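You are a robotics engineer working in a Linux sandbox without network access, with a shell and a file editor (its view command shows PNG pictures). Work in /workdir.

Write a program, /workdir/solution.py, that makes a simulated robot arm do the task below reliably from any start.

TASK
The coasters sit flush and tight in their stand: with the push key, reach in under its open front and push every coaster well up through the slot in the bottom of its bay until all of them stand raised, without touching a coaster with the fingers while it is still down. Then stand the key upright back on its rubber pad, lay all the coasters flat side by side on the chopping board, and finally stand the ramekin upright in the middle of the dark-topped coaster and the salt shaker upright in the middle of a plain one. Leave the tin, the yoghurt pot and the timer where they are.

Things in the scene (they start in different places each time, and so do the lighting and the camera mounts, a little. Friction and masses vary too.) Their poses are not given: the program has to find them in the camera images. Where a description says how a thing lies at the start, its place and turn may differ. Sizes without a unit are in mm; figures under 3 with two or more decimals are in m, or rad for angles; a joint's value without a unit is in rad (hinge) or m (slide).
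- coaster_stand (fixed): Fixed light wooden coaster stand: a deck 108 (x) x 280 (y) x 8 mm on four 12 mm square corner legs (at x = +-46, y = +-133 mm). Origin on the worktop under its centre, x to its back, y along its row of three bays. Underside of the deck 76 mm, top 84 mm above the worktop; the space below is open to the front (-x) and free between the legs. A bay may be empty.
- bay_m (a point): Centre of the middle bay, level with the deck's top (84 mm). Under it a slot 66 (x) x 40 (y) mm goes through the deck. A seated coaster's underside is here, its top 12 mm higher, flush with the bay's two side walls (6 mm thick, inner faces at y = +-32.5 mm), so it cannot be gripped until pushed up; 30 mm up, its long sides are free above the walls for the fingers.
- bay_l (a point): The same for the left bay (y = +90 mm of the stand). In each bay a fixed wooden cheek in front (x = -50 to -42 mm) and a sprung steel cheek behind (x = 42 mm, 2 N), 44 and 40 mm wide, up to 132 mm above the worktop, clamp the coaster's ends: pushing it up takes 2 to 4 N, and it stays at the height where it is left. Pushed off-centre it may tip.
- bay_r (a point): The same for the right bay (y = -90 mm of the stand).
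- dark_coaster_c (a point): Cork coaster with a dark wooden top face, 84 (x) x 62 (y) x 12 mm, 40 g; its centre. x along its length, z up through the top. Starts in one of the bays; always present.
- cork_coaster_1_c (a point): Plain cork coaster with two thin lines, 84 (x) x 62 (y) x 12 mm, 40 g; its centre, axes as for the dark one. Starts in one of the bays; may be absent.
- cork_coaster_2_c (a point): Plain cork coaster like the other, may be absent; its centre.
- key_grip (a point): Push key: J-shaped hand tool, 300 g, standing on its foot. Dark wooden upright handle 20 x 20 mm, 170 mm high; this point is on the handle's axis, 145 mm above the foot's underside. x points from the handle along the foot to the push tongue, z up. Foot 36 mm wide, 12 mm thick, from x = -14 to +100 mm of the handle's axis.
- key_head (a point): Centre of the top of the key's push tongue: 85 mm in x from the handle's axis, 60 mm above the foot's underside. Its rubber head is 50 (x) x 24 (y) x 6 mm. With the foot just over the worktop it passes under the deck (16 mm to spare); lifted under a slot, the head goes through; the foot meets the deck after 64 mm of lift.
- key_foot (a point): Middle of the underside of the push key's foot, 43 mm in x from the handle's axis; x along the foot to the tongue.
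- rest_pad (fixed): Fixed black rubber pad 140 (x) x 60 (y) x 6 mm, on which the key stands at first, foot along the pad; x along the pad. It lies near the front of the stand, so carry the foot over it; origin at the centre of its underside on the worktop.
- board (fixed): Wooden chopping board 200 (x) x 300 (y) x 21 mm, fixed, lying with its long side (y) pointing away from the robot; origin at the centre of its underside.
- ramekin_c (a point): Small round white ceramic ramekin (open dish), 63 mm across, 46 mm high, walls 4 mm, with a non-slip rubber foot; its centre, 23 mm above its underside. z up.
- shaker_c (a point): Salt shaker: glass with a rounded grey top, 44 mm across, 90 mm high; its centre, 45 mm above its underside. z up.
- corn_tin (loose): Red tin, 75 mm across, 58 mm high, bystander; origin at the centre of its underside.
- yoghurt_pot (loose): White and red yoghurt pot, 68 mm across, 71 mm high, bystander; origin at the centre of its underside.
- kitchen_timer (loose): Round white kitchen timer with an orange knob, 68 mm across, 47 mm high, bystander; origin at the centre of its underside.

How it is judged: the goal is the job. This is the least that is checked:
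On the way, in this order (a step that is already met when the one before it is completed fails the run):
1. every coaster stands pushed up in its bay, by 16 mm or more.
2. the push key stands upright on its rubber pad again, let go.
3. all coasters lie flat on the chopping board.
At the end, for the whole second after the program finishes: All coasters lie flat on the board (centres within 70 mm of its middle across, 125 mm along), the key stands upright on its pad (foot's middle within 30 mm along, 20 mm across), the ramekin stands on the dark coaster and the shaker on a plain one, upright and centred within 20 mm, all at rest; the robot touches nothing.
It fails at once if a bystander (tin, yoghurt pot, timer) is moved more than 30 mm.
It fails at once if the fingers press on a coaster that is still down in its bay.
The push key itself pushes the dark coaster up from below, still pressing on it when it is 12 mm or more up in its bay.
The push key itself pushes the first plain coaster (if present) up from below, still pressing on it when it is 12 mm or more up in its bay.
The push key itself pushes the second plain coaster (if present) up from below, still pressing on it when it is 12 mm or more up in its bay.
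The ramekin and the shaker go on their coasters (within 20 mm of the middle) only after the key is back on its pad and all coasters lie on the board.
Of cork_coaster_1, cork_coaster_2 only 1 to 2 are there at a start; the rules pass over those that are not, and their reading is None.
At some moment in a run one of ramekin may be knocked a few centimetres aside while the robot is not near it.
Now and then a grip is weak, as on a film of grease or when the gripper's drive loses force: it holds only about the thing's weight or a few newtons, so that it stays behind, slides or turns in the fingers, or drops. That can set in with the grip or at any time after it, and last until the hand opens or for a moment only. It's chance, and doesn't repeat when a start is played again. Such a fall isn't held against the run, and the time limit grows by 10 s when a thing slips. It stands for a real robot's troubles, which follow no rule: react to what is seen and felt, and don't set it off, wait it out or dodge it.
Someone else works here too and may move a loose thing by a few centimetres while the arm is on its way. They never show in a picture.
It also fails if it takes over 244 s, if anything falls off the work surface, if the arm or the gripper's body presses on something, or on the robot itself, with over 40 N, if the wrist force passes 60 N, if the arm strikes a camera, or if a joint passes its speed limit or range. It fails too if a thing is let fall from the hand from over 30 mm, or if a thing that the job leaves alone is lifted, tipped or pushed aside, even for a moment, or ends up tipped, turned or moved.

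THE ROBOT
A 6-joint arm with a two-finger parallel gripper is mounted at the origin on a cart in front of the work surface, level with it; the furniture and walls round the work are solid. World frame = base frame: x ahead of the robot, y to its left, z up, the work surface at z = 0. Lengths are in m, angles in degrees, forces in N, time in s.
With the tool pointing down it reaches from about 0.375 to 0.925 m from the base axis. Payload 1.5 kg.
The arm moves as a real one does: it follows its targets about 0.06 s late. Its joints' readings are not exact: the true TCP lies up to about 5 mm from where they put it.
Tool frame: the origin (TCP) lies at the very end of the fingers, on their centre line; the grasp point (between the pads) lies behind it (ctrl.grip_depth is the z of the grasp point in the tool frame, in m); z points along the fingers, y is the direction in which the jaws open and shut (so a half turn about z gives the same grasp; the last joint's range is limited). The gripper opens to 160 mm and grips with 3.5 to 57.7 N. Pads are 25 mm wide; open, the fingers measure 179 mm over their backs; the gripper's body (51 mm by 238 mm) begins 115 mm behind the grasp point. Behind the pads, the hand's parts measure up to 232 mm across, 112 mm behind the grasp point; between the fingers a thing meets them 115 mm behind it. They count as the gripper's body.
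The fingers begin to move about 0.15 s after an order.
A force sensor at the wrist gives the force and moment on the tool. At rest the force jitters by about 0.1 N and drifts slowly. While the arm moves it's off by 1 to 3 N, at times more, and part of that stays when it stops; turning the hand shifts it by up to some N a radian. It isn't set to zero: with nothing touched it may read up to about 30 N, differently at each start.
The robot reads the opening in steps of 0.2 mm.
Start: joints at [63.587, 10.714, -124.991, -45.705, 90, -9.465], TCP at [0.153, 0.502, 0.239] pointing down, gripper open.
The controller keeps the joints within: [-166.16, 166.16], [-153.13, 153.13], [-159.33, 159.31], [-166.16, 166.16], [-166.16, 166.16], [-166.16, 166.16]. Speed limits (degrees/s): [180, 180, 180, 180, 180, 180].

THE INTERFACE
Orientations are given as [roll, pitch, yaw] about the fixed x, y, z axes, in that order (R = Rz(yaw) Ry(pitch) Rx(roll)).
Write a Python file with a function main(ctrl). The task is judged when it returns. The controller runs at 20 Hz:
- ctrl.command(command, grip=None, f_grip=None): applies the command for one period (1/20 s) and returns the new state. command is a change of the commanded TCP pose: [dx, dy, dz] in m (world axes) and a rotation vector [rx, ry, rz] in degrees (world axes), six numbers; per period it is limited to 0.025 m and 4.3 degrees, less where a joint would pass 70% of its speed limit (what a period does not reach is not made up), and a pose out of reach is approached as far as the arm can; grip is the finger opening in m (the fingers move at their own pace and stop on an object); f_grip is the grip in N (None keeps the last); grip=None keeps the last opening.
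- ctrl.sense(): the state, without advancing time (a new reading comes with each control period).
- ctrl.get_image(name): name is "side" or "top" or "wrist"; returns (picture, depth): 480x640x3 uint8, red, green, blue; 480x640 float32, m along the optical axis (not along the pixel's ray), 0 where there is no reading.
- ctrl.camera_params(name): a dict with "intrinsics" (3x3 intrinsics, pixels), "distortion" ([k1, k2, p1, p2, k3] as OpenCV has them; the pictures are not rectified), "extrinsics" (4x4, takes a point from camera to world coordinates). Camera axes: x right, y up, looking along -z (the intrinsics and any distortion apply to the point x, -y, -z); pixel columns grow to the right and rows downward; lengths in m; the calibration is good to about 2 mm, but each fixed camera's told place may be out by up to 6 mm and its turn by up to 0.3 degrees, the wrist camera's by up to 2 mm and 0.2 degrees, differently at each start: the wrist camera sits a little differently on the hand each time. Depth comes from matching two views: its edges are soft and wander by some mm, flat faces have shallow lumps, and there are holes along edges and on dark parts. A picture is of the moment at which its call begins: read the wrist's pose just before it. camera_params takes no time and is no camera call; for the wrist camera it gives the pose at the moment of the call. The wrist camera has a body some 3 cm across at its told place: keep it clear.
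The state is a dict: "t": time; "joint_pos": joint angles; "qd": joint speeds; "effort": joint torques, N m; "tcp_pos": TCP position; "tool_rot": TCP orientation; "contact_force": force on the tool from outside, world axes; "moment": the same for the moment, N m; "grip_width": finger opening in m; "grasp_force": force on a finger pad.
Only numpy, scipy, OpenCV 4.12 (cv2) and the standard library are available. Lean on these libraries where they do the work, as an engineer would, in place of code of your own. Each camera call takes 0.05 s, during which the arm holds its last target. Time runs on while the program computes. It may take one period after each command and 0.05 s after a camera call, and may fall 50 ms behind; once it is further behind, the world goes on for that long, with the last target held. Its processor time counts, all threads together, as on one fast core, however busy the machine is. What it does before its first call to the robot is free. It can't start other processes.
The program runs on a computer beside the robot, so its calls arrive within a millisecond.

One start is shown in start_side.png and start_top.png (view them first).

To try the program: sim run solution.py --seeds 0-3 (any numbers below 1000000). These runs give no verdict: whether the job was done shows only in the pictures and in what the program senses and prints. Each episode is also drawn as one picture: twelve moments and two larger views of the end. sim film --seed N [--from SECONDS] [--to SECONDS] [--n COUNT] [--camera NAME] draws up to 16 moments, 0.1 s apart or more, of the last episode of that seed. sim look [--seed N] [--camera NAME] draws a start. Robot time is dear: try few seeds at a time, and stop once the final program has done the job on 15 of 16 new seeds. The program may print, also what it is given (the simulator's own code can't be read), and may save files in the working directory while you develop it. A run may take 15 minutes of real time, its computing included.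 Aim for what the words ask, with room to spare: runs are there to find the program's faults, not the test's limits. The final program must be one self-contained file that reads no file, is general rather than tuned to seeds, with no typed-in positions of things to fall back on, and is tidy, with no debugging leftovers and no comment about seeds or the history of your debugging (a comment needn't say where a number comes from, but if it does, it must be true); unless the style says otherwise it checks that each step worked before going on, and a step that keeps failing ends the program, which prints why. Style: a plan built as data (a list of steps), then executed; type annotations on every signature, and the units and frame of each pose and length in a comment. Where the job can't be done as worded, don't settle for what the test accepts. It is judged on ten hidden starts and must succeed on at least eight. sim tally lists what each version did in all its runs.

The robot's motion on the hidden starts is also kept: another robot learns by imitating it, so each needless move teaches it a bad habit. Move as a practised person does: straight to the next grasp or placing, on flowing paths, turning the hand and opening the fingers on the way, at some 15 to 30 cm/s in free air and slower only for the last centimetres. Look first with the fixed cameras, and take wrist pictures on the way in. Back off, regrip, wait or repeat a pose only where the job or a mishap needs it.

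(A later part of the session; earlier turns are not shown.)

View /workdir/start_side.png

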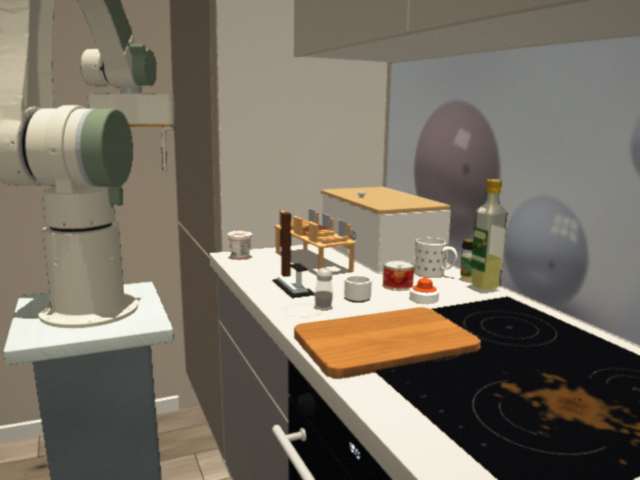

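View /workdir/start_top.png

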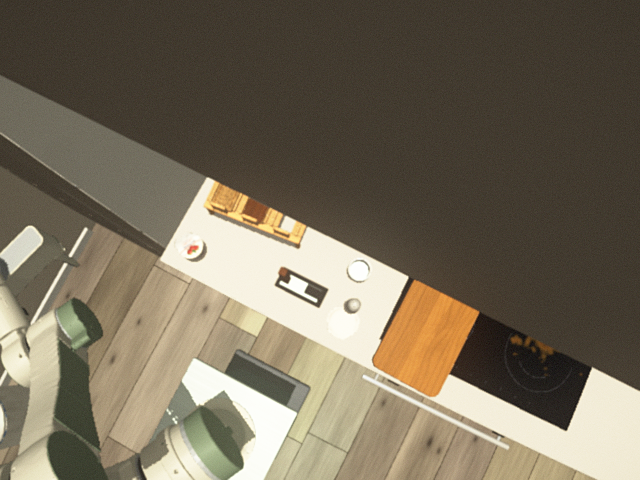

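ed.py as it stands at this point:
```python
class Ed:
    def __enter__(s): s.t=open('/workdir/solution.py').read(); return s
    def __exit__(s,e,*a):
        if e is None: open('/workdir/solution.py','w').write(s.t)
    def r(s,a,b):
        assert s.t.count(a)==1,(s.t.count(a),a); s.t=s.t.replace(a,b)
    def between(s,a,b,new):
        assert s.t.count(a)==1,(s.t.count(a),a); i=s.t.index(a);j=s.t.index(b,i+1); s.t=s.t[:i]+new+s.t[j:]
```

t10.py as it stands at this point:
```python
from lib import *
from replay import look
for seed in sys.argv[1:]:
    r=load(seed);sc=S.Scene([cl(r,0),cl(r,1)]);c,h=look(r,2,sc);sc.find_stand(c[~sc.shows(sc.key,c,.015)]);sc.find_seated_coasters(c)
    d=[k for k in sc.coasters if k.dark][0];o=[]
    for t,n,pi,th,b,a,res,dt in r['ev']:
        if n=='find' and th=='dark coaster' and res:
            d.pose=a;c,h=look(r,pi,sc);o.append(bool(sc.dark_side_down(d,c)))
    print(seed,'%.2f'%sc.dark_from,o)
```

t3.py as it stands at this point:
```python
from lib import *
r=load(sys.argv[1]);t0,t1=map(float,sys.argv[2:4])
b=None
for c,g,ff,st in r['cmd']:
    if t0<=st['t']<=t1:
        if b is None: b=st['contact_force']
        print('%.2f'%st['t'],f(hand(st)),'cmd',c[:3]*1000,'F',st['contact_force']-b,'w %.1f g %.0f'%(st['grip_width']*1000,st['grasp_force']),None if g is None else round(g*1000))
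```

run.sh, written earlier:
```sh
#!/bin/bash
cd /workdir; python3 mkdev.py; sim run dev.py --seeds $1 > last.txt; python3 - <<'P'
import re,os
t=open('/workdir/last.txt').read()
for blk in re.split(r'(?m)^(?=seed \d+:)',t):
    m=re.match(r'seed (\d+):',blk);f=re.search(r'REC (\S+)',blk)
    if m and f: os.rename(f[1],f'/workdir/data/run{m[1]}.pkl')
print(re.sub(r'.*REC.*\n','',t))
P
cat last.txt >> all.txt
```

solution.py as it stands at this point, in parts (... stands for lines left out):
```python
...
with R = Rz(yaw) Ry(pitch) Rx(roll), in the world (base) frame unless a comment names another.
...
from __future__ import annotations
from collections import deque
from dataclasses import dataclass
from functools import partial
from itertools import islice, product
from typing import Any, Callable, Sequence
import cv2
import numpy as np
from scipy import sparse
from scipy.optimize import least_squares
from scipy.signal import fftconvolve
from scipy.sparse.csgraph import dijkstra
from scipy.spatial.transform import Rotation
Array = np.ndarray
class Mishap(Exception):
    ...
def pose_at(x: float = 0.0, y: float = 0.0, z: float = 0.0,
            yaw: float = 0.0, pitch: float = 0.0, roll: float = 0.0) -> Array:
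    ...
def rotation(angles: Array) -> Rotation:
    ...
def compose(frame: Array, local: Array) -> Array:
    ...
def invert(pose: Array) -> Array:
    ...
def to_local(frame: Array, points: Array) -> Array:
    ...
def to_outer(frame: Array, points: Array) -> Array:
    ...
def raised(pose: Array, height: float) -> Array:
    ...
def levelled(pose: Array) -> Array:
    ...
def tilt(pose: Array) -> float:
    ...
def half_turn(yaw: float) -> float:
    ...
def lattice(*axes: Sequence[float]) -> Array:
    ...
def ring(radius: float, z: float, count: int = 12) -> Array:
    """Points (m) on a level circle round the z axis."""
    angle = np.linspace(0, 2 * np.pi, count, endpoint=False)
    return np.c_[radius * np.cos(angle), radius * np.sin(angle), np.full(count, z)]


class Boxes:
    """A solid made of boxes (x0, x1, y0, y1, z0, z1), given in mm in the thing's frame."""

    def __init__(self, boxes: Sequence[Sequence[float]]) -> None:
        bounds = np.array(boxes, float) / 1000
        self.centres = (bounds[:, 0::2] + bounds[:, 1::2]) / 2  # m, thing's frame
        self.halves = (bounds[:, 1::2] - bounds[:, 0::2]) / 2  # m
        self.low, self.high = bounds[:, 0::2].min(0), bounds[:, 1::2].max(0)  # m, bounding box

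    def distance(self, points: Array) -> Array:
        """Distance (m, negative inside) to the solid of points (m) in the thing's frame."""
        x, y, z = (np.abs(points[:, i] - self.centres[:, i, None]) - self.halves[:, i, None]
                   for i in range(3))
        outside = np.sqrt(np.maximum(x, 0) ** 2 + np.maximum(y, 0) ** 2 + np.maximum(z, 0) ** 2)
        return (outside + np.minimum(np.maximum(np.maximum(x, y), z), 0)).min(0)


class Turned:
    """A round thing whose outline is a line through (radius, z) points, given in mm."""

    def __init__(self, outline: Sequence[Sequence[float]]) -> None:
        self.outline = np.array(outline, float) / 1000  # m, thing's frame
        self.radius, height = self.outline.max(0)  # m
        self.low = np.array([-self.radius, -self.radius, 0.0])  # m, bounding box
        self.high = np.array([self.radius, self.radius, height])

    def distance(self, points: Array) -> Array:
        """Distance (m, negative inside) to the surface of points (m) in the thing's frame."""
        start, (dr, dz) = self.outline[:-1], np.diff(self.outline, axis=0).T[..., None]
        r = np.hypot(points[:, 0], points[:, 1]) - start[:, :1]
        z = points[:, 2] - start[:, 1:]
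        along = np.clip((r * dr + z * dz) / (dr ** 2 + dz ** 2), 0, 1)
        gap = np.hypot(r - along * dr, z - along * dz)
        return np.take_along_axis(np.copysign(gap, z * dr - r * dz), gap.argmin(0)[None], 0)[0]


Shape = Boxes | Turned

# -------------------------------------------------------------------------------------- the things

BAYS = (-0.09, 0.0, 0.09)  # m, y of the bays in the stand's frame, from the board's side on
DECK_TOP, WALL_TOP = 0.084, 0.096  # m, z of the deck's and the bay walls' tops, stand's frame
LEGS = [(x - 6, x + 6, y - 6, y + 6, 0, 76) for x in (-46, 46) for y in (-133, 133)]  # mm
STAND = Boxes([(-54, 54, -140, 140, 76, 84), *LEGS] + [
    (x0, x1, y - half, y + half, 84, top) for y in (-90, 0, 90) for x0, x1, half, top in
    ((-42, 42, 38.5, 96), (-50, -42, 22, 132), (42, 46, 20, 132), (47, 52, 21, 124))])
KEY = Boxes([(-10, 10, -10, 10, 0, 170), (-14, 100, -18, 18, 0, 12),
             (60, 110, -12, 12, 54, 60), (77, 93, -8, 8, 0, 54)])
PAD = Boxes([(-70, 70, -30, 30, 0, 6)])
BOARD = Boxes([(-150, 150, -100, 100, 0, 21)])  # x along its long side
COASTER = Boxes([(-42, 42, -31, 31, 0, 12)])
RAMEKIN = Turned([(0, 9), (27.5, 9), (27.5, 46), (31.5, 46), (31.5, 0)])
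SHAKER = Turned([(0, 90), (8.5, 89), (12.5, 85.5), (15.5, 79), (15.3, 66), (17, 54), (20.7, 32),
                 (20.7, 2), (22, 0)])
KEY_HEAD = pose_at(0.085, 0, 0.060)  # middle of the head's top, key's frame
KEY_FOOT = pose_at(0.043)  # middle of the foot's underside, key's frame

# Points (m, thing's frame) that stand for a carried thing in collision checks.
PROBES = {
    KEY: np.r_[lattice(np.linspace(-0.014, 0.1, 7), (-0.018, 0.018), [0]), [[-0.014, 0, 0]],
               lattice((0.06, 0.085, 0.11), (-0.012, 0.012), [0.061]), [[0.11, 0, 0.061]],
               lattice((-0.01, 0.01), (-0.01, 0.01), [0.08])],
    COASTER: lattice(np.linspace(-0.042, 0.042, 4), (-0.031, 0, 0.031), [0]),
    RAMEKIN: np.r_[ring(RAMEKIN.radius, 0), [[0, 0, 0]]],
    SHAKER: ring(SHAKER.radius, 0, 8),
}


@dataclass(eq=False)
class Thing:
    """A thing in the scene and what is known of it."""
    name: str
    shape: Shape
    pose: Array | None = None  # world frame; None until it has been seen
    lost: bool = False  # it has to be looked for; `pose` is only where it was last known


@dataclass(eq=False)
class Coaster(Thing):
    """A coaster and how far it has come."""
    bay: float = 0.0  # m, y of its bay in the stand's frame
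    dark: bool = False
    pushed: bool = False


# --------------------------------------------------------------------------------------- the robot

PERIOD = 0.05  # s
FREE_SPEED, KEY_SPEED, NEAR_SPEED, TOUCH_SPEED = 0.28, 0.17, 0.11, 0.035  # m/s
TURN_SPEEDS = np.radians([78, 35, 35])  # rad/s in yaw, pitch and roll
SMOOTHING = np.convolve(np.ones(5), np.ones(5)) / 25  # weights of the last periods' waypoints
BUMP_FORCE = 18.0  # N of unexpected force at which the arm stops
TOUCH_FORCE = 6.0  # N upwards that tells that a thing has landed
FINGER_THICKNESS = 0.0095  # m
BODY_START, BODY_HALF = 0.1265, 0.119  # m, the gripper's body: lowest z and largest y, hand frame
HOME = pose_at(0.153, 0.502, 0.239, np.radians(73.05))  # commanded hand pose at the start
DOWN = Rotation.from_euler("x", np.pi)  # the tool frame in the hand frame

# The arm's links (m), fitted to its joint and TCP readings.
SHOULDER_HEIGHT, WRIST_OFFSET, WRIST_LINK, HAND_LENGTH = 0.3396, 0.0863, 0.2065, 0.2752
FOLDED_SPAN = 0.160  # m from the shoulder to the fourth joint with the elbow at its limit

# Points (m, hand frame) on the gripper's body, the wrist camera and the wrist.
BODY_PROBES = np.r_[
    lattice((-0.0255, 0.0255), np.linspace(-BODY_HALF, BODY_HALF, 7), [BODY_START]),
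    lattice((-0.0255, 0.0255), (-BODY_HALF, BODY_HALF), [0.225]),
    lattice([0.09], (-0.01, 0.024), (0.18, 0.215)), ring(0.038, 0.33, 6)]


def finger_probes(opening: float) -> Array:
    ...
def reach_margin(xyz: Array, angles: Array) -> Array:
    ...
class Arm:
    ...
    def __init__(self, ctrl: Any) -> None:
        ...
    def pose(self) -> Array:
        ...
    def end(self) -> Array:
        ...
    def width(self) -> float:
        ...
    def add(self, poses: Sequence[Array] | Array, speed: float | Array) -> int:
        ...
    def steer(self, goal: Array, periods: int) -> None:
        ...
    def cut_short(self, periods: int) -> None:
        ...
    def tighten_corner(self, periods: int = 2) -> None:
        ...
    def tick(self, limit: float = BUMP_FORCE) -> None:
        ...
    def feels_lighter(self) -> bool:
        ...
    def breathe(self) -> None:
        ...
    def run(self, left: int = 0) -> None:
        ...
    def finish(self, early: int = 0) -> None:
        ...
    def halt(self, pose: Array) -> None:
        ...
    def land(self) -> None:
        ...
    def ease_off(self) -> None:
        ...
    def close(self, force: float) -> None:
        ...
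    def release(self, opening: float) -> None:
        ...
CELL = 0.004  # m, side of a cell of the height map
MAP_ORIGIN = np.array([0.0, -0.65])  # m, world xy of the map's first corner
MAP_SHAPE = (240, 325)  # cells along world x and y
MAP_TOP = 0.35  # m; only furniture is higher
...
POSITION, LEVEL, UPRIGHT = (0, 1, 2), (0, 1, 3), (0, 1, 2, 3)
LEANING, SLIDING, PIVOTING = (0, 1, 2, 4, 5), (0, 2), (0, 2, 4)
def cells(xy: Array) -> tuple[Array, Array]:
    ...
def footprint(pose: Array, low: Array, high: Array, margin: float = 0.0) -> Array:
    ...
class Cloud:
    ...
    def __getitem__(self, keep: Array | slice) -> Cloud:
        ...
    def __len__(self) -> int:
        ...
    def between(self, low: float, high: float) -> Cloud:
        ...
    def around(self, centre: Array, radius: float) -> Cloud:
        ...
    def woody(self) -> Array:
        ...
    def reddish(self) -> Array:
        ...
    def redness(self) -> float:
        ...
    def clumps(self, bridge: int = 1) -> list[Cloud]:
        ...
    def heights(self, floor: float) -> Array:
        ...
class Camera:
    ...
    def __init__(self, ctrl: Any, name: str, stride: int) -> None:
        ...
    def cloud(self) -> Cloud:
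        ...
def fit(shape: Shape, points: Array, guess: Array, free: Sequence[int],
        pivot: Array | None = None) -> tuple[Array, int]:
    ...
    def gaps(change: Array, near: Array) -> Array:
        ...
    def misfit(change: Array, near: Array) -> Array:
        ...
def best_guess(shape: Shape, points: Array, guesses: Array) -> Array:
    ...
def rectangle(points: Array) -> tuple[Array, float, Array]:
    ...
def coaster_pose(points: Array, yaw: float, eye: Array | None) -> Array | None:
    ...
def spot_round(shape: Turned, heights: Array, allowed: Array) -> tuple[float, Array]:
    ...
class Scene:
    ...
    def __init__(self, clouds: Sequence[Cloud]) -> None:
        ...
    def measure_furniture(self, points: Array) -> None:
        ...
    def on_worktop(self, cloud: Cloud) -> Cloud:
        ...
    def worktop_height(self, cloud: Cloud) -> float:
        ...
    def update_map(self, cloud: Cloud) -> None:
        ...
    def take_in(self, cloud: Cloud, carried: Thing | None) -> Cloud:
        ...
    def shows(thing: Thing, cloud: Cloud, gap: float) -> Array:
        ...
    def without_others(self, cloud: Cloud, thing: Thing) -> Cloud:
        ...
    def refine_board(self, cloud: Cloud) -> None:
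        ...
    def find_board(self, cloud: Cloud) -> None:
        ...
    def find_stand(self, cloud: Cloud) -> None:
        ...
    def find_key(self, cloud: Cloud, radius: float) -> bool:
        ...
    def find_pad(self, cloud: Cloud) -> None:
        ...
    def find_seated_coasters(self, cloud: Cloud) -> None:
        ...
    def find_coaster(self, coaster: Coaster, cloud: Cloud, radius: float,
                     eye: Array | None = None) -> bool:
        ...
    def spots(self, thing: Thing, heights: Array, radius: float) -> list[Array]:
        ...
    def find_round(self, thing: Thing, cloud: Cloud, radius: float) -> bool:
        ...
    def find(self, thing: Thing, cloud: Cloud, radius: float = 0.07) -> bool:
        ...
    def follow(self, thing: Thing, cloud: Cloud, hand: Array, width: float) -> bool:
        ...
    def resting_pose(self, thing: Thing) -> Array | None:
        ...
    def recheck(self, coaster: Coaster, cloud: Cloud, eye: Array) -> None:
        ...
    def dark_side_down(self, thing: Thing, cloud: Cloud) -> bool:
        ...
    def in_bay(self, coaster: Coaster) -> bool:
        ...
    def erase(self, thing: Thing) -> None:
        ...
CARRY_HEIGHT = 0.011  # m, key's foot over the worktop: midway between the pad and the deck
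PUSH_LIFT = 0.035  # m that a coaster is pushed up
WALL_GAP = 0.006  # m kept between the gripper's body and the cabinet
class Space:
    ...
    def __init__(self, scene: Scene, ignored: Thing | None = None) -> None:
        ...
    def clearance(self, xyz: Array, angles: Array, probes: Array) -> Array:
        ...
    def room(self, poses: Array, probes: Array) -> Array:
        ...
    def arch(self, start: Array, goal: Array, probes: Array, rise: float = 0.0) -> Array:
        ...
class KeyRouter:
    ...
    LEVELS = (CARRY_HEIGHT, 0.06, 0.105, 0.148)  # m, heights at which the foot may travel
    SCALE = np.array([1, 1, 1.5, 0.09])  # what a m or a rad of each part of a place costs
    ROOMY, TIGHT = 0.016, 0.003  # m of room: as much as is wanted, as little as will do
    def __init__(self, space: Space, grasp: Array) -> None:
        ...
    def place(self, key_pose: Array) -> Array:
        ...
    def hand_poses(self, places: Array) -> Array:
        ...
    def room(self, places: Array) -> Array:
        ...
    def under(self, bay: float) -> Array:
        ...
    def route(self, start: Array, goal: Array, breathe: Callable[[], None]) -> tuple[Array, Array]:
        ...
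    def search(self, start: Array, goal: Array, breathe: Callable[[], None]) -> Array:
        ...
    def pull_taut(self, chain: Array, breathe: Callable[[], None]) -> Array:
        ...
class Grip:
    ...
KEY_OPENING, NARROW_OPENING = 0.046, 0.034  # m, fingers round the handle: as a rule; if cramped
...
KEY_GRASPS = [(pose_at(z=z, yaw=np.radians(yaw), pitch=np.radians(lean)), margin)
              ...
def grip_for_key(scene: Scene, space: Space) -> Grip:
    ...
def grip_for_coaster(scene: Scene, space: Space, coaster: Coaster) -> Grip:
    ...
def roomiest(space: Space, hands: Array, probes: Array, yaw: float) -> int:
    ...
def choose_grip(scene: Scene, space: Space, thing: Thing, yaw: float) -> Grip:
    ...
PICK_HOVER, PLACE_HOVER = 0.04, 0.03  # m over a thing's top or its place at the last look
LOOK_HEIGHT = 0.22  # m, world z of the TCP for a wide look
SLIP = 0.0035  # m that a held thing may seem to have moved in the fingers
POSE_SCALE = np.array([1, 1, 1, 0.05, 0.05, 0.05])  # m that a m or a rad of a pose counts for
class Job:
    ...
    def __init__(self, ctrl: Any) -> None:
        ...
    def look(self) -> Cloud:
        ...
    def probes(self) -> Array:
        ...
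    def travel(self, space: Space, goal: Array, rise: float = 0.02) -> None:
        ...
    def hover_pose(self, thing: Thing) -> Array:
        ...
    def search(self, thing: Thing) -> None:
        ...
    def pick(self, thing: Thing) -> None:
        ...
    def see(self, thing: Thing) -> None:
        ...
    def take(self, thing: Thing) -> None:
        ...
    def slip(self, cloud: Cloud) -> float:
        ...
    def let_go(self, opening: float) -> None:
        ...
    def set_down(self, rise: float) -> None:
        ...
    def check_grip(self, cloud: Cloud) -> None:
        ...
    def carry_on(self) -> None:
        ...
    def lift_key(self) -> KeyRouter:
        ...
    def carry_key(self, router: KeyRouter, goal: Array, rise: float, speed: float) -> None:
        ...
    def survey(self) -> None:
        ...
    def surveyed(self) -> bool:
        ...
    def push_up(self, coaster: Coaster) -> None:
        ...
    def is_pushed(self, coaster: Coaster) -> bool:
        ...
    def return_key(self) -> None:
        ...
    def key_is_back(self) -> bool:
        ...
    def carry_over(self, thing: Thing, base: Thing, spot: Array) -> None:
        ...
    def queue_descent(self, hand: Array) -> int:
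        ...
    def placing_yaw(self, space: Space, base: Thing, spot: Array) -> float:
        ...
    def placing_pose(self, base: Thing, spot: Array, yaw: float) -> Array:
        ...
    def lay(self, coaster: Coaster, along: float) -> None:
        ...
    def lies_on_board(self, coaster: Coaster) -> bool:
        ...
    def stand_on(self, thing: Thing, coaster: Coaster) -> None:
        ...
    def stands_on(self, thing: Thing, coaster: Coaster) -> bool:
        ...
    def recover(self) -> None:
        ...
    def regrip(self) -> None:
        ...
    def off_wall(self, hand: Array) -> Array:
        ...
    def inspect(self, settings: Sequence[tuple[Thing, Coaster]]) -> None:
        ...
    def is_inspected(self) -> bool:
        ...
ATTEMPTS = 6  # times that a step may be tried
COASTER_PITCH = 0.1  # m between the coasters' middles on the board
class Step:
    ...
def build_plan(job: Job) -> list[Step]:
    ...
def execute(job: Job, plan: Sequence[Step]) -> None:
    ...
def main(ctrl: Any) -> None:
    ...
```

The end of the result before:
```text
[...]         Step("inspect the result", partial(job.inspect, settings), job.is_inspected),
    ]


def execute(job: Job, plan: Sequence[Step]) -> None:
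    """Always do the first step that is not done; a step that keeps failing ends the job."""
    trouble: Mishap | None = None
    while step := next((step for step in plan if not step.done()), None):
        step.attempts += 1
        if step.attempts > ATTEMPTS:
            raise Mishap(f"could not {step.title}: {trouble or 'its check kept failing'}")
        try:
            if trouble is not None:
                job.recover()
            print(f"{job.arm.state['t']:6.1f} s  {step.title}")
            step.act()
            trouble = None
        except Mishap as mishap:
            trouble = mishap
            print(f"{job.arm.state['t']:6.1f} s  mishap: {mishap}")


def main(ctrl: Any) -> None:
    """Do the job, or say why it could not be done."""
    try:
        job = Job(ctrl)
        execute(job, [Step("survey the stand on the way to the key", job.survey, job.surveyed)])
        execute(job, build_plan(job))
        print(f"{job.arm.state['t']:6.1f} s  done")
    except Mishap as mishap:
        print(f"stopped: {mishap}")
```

```bash
cd /workdir && python3 - <<'E'
import sys;sys.path.insert(0,'/workdir')
from ed import Ed
with Ed() as e:
    e.r('''        self.dark_from = np.mean(sorted(redness.values())[-2:])
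''','''        self.dark_from = np.average(sorted(redness.values())[-2:], weights=(0.7, 0.3))
''')
    e.r('''        return (isinstance(thing, Coaster) and thing.dark
''','''        return (isinstance(thing, Coaster) and thing.dark and not self.in_bay(thing)
''')
    e.r('''            if coaster.pushed and 0.006 < np.hypot(*offset[:2]) < 0.015:  # the bay is where it is
                scene.stand.pose[:2] += 0.7 * offset[:2]
''','''            if coaster.pushed and 0.006 < np.hypot(*offset[:2]) < 0.015:
                scene.stand.pose[:2] += 0.7 * offset[:2]  # the coaster shows where its slot is
''')
    e.r('''            offset = coaster.pose - compose(scene.stand.pose, pose_at(0, coaster.bay, DECK_TOP))
''','''            seat = compose(scene.stand.pose, pose_at(0, coaster.bay, DECK_TOP))
            offset = (coaster.pose - seat)[:3]  # m, world frame
''')
    e.r('"""A skill, the test of whether it is done, and what both apply to."""','"""A skill and the test of whether it is done."""')
    e.r("    settings = [(scene.shaker, plain[0]), (scene.ramekin, dark)]\n","    settings = [(scene.shaker, plain[0]), (scene.ramekin, dark)]  # what may get knocked goes last\n")
    e.r('''    along = {coaster: COASTER_PITCH * (i - (len(row) - 1) / 2) for i, coaster in enumerate(row)}
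''','''    along = {coaster: COASTER_PITCH * (i - (len(row) - 1) / 2)  # m, x in the board's frame
             for i, coaster in enumerate(row)}
''')
    e.r('''        rest = compose(raised(scene.pad.pose, PAD.high[2]), invert(KEY_FOOT))
''','''        rest = compose(raised(scene.pad.pose, PAD.high[2]), invert(KEY_FOOT))  # the key's pose
''')
    e.r('''        x, y, z, yaw = compose(invert(pad.pose), compose(key.pose, KEY_FOOT))[:4]
''','''        x, y, z, yaw = compose(invert(pad.pose), compose(key.pose, KEY_FOOT))[:4]  # pad's frame
''')
    e.r('''        pose = compose(invert(self.scene.board.pose), coaster.pose)
''','''        pose = compose(invert(self.scene.board.pose), coaster.pose)  # board's frame
''')
    e.r('''        x, y, z = to_local(coaster.pose, thing.pose[:3])
''','''        x, y, z = to_local(coaster.pose, thing.pose[:3])  # m, coaster's frame
''')
    e.r('''        in_hand = compose(invert(arm.pose), thing.pose)
''','''        in_hand = compose(invert(arm.pose), thing.pose)  # its pose in the hand frame
''')
    e.r('''        in_hand = invert(self.grip.hand)
''','''        in_hand = invert(self.grip.hand)  # its pose in the hand frame
''')
    e.r('''        x, y, z = to_local(self.seen_from, cloud.points).T
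''','''        x, y, z = to_local(self.seen_from, cloud.points).T  # m, hand frame
''')
    e.r('''        x, y, z = to_local(self.stand.pose, coaster.pose[:3])
''','''        x, y, z = to_local(self.stand.pose, coaster.pose[:3])  # m, stand's frame
''')
    e.r('''        x, y, z = to_local(self.stand.pose, cloud.points).T
''','''        x, y, z = to_local(self.stand.pose, cloud.points).T  # m, stand's frame
''')
    e.r('''        x, y, z = np.abs(to_local(guess, level.points)).T
''','''        x, y, z = np.abs(to_local(guess, level.points)).T  # m, stand's frame
''')
    e.r("# poses in the stand's frame\n        guess = best_guess(STAND, points","# changes of its pose\n        guess = best_guess(STAND, points")
E
awk 'length>100{print FILENAME":"FNR": "length}' solution.py; grep -n -i "seed\|debug\|open(" solution.py; python3 t10.py 0 3 6 11; cp solution.py v11.py; sim run solution.py --seeds 1000-1003
```

```text
0 1.58 [False, False, False, False, False]
3 1.63 [False, False, False]
6 1.55 [False, False, True, True, True]
11 1.65 [False, False, True, True, True]
seed 1000: ran (56.43 s, 0.33 s of it while the program computed)
  peaks (forces smoothed over 0.04 s; joint_speed as a share of its limit): {'wrist_N': 6.82, 'joint_speed': 0.5}; upsets: ['ramekin was moved 30 mm at 3.2 s', 'ramekin knocked at 46.0 s']
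  printed:
       0.0 s  survey the stand on the way to the key
       2.6 s  push up the dark coaster
       9.9 s  push up the plain coaster from bay 2
      12.0 s  push up the plain coaster from bay 1
      14.3 s  stand the key on its pad
      20.4 s  lay the plain coaster from bay 1 on the board
      26.1 s  lay the plain coaster from bay 2 on the board
      33.4 s  lay the dark coaster on the board
      41.5 s  stand the shaker on the plain coaster from bay 1
      46.3 s  stand the ramekin on the dark coaster
      48.2 s  mishap: the ramekin is not where it should be
      48.5 s  stand the ramekin on the dark coaster
      54.3 s  inspect the result
      55.1 s  done
seed 1001: ran (50.46 s, 0.21 s of it while the program computed)
  peaks (forces smoothed over 0.04 s; joint_speed as a share of its limit): {'wrist_N': 6.61, 'joint_speed': 0.41}; upsets: ['ramekin was moved 31 mm at 18.3 s', 'ramekin knocked at 35.4 s']
  printed:
       0.0 s  survey the stand on the way to the key
       2.6 s  push up the dark coaster
       7.3 s  push up the plain coaster from bay 2
       9.5 s  push up the plain coaster from bay 1
      11.8 s  stand the key on its pad
      15.3 s  lay the plain coaster from bay 1 on the board
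      20.9 s  lay the plain coaster from bay 2 on the board
      28.0 s  lay the dark coaster on the board
      35.8 s  stand the shaker on the plain coaster from bay 1
      40.8 s  stand the ramekin on the dark coaster
      48.4 s  inspect the result
      49.1 s  done
seed 1002: ran (45.56 s, 0.31 s of it while the program computed)
  peaks (forces smoothed over 0.04 s; joint_speed as a share of its limit): {'wrist_N': 7.47, 'joint_speed': 0.49}
  printed:
       0.0 s  survey the stand on the way to the key
       2.5 s  push up the plain coaster from bay 3
       6.5 s  push up the dark coaster
       8.8 s  push up the plain coaster from bay 1
      11.0 s  stand the key on its pad
      14.2 s  lay the plain coaster from bay 1 on the board
      19.7 s  lay the dark coaster on the board
      26.3 s  lay the plain coaster from bay 3 on the board
      33.7 s  stand the shaker on the plain coaster from bay 1
      38.6 s  stand the ramekin on the dark coaster
      43.5 s  inspect the result
      44.2 s  done
seed 1003: stopped at 30.50 s: the arm or the gripper's body pressed on something with over 40 N (gripper body/arm wrist3 on push_key_c1) (30.5 s, 0.4 s of it while the program computed)
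  peaks (forces smoothed over 0.04 s; joint_speed as a share of its limit): {'wrist_N': 42.19, 'joint_speed': 0.42}; upsets: ['ramekin was moved 34 mm at 3.3 s', 'ramekin knocked at 29.0 s']
  printed:
       0.0 s  survey the stand on the way to the key
       2.9 s  push up the dark coaster
       8.8 s  push up the plain coaster from bay 1
      11.1 s  stand the key on its pad
      16.5 s  lay the plain coaster from bay 1 on the board
      21.6 s  lay the dark coaster on the board
      28.2 s  stand the shaker on the plain coaster from bay 1
      30.4 s  mishap: the hand met a force of 31 N
seed 1000 drawn, picture: /workdir/pics/film_80_1000.png
seed 1001 drawn, picture: /workdir/pics/film_80_1001.png
seed 1002 drawn, picture: /workdir/pics/film_80_1002.png
seed 1003 drawn, picture: /workdir/pics/film_80_1003.png
4 run
```

```bash
cd /workdir && ./run.sh 1003; python3 rep.py 1003 14 32 | grep -v find_coaster| cut -c1-150; python3 t3.py 1003 29.3 30.6
```

View /workdir/pics/film_80_1003.png

```text
seed 1003: stopped at 30.85 s: the arm or the gripper's body pressed on something with over 40 N (gripper body/arm wrist3 on push_key_c1) (30.85 s, 0.45 s of it while the program computed)
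  peaks (forces smoothed over 0.04 s; joint_speed as a share of its limit): {'wrist_N': 44.69, 'joint_speed': 0.51}; upsets: ['ramekin was moved 34 mm at 3.2 s', 'ramekin knocked at 29.0 s']
  printed:
       0.0 s  survey the stand on the way to the key
       2.9 s  push up the dark coaster
       9.2 s  push up the plain coaster from bay 1
      11.5 s  stand the key on its pad
      16.7 s  lay the plain coaster from bay 1 on the board
      21.9 s  lay the dark coaster on the board
      28.5 s  stand the shaker on the plain coaster from bay 1
      30.8 s  mishap: the hand met a force of 32 N
seed 1003 drawn, picture: /workdir/pics/film_81_1003.png
1 run

Traceback (most recent call last):
  File "/workdir/rep.py", line 31, in <module>
    r=load(sys.argv[1]);a=[float(x) for x in sys.argv[2:4]] or [0,999]
  File "/workdir/rep.py", line 4, in load
    r=pickle.load(open(f'data/run{seed}.pkl','rb'))
                  ~~~~^^^^^^^^^^^^^^^^^^^^^^^^^^^^
FileNotFoundError: [Errno 2] No such file or directory: 'data/run1003.pkl'
Traceback (most recent call last):
  File "/workdir/t3.py", line 2, in <module>
    r=load(sys.argv[1]);t0,t1=map(float,sys.argv[2:4])
  File "/workdir/rep.py", line 4, in load
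    r=pickle.load(open(f'data/run{seed}.pkl','rb'))
                  ~~~~^^^^^^^^^^^^^^^^^^^^^^^^^^^^
FileNotFoundError: [Errno 2] No such file or directory: 'data/run1003.pkl'
```

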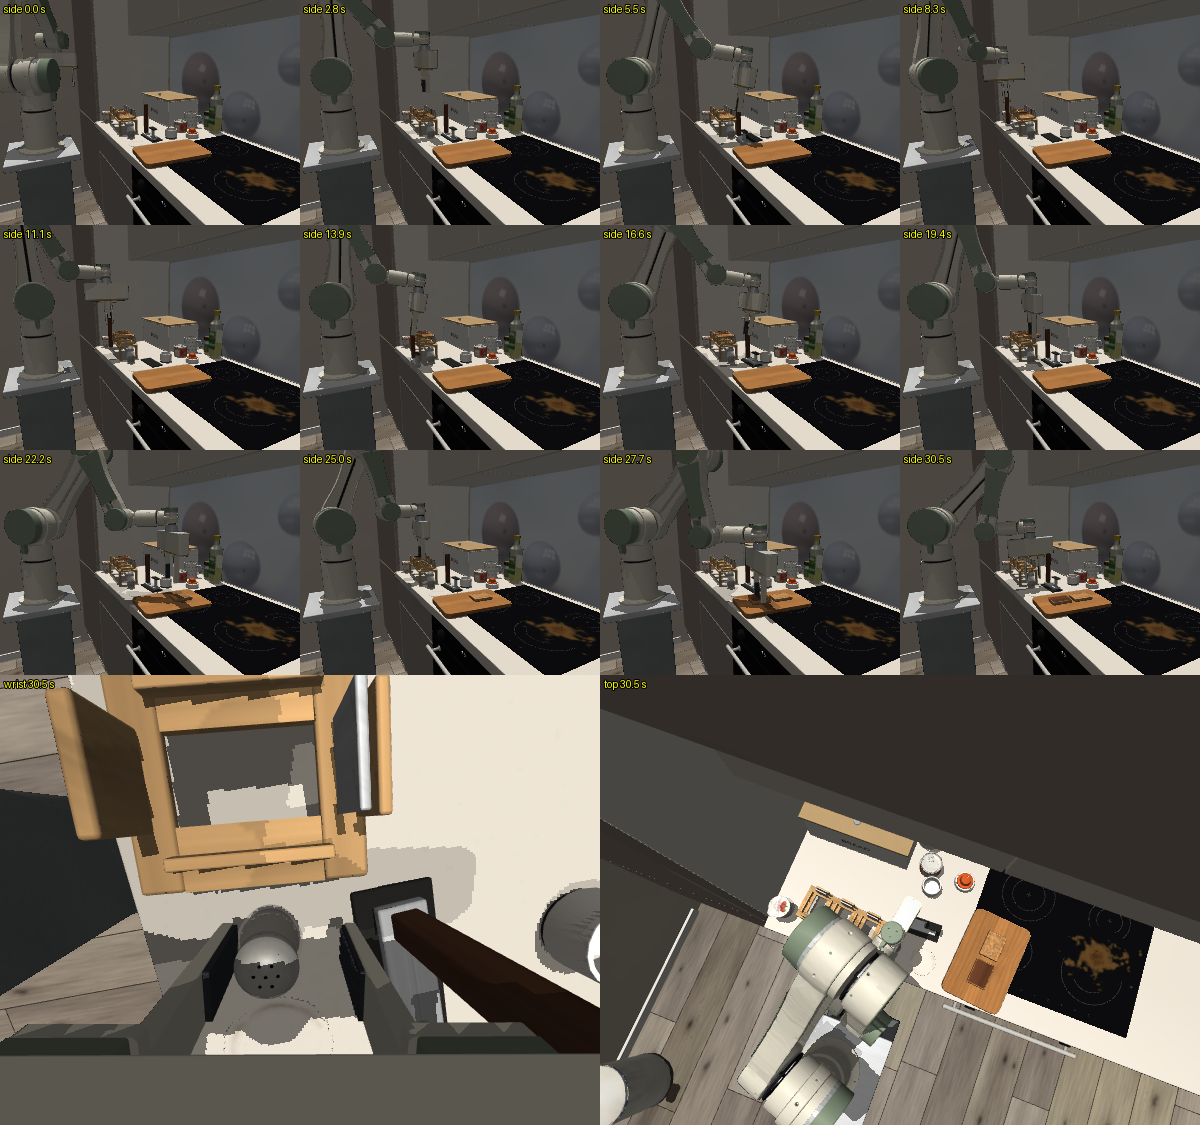

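```bash
cd /workdir && cat probe.py off.py; ls data | head -70 | tr '\n' ' '; df -h . | tail -1; sim look --help 2>&1 | head
```

```text
import numpy as np, pickle, os, time
def main(ctrl):
    d={'state':ctrl.sense(),'grip_depth':ctrl.grip_depth}
    for n in ['side','top','wrist']:
        p=ctrl.camera_params(n); im,dp=ctrl.get_image(n); d[n]=(im,dp,p)
    d['side2']=ctrl.get_image('side'); d['top2']=ctrl.get_image('top')
    fn=f'/workdir/data/p_{time.time():.3f}.pkl'
    pickle.dump(d,open(fn,'wb')); print(fn)
import sys,pickle,time,numpy as np,cv2
import solution as S
class Mock:
    def __init__(s,d): s.d=d
    def camera_params(s,n): return s.d[n][2]
    def get_image(s,n): return s.d[n][:2]
def scene(seed):
    m=Mock(pickle.load(open(f'data/s{seed}.pkl','rb')))
    return S.Scene([S.Camera(m,n,1).cloud() for n in('side','top')])
def draw(sc):
    h=cv2.applyColorMap(np.clip(sc.heights/0.2*255,0,255).astype(np.uint8),cv2.COLORMAP_TURBO)
    h=cv2.resize(h,None,fx=2,fy=2,interpolation=cv2.INTER_NEAREST)
    for t in [sc.stand,sc.board,sc.key,sc.pad,sc.ramekin,sc.shaker,*sc.coasters]:
        if t.pose is None: continue
        lo,hi=t.shape.low,t.shape.high
        c=S.to_outer(t.pose,np.array([[lo[0],lo[1],0],[hi[0],lo[1],0],[hi[0],hi[1],0],[lo[0],hi[1],0]]))
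        cv2.polylines(h,[np.round((c[:,:2]-S.MAP_ORIGIN)[:,::-1]/S.CELL*2).astype(np.int32)],True,(255,255,255) if t is not sc.shaker else (255,0,255))
    return h
def crop(h): return np.ascontiguousarray(h[150:400,80:540][::-1,::-1])
if __name__=='__main__':
    ims=[]
    for seed in range(40):
        t=time.process_time()
        try: sc=scene(seed)
        except S.Mishap as e: print(seed,e);ims.append(np.zeros((250,460,3),np.uint8));continue
        t=time.process_time()-t
        for th in (sc.ramekin,sc.shaker): th.pose=(sc.spots(th,sc.heights,1)+[None])[0]
        f=lambda p:None if p is None else np.r_[p[:3].round(3),np.degrees(p[3]).round(1)].tolist()
        print(seed,round(t,2),'edge %.3f wall %.3f'%(sc.edge,sc.wall),sc.cupboard.round(3),f(sc.stand.pose),f(sc.key.pose),f(sc.board.pose))
        im=crop(draw(sc));cv2.putText(im,str(seed),(5,20),0,.7,(255,255,255),2);ims.append(im)
    for k in (0,1): cv2.imwrite(f'm{k}.png',np.vstack([np.hstack(ims[i:i+4]) for i in range(20*k,20*k+20,4)]))
move.pkl run0.pkl run1.pkl run10.pkl run11.pkl run12.pkl run13.pkl run2.pkl run22.pkl run3.pkl run30.pkl run32.pkl run36.pkl run39.pkl run4.pkl run5.pkl run6.pkl run7.pkl run8.pkl run9.pkl s0.pkl s1.pkl s10.pkl s11.pkl s12.pkl s13.pkl s14.pkl s15.pkl s16.pkl s17.pkl s18.pkl s19.pkl s2.pkl s20.pkl s21.pkl s22.pkl s23.pkl s24.pkl s25.pkl s26.pkl s27.pkl s28.pkl s29.pkl s3.pkl s30.pkl s31.pkl s32.pkl s33.pkl s34.pkl s35.pkl s36.pkl s37.pkl s38.pkl s39.pkl s4.pkl s5.pkl s6.pkl s7.pkl s8.pkl s9.pkl /dev/vda        252G  3.5G   78G   5% /
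usage: sim look [-h] [--seed SEED] [--camera CAMERA]

options:
  -h, --help       show this help message and exit
  --seed SEED
  --camera CAMERA
```

```bash
cd /workdir && python3 - <<'E'
import sys;sys.path.insert(0,'/workdir')
from ed import Ed
with Ed() as e:
    e.r('''    lattice((-0.0255, 0.0255), np.linspace(-BODY_HALF, BODY_HALF, 7), [BODY_START]),''',
        '''    lattice((-0.0255, 0, 0.0255), np.linspace(-BODY_HALF, BODY_HALF, 11), [BODY_START]),''')
    e.r("# Points (m, hand frame) on the gripper's body, the wrist camera and the wrist.",
        "# Points (m, hand frame) on the gripper's body, the wrist camera and the wrist; those under the body\n# are too close together for the key's handle to fit between them.")
E
cat > probe3.py <<'E'
import pickle, time
def main(ctrl):
    d={}
    for n in ['side','top']:
        p=ctrl.camera_params(n); im,dp=ctrl.get_image(n); d[n]=(im,dp,p)
    fn=f'/workdir/data/p_{time.time():.4f}.pkl'
    pickle.dump(d,open(fn,'wb')); print('REC',fn)
E
time (sim run probe3.py --seeds 1003,40-98 > p.txt); python3 - <<'P'
import re,os
t=open('/workdir/p.txt').read()
for blk in re.split(r'(?m)^(?=seed \d+:)',t):
    m=re.match(r'seed (\d+):',blk);f=re.search(r'REC (\S+)',blk)
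    if m and f: os.rename(f[1],f'/workdir/data/s{m[1]}.pkl')
P
tail -3 p.txt; ls data/s*.pkl | wc -l
```

```text
  printed:
    REC /workdir/data/p_1799223393.6918.pkl
60 run
100

real	1m37.775s
user	0m0.050s
sys	0m0.000s
```

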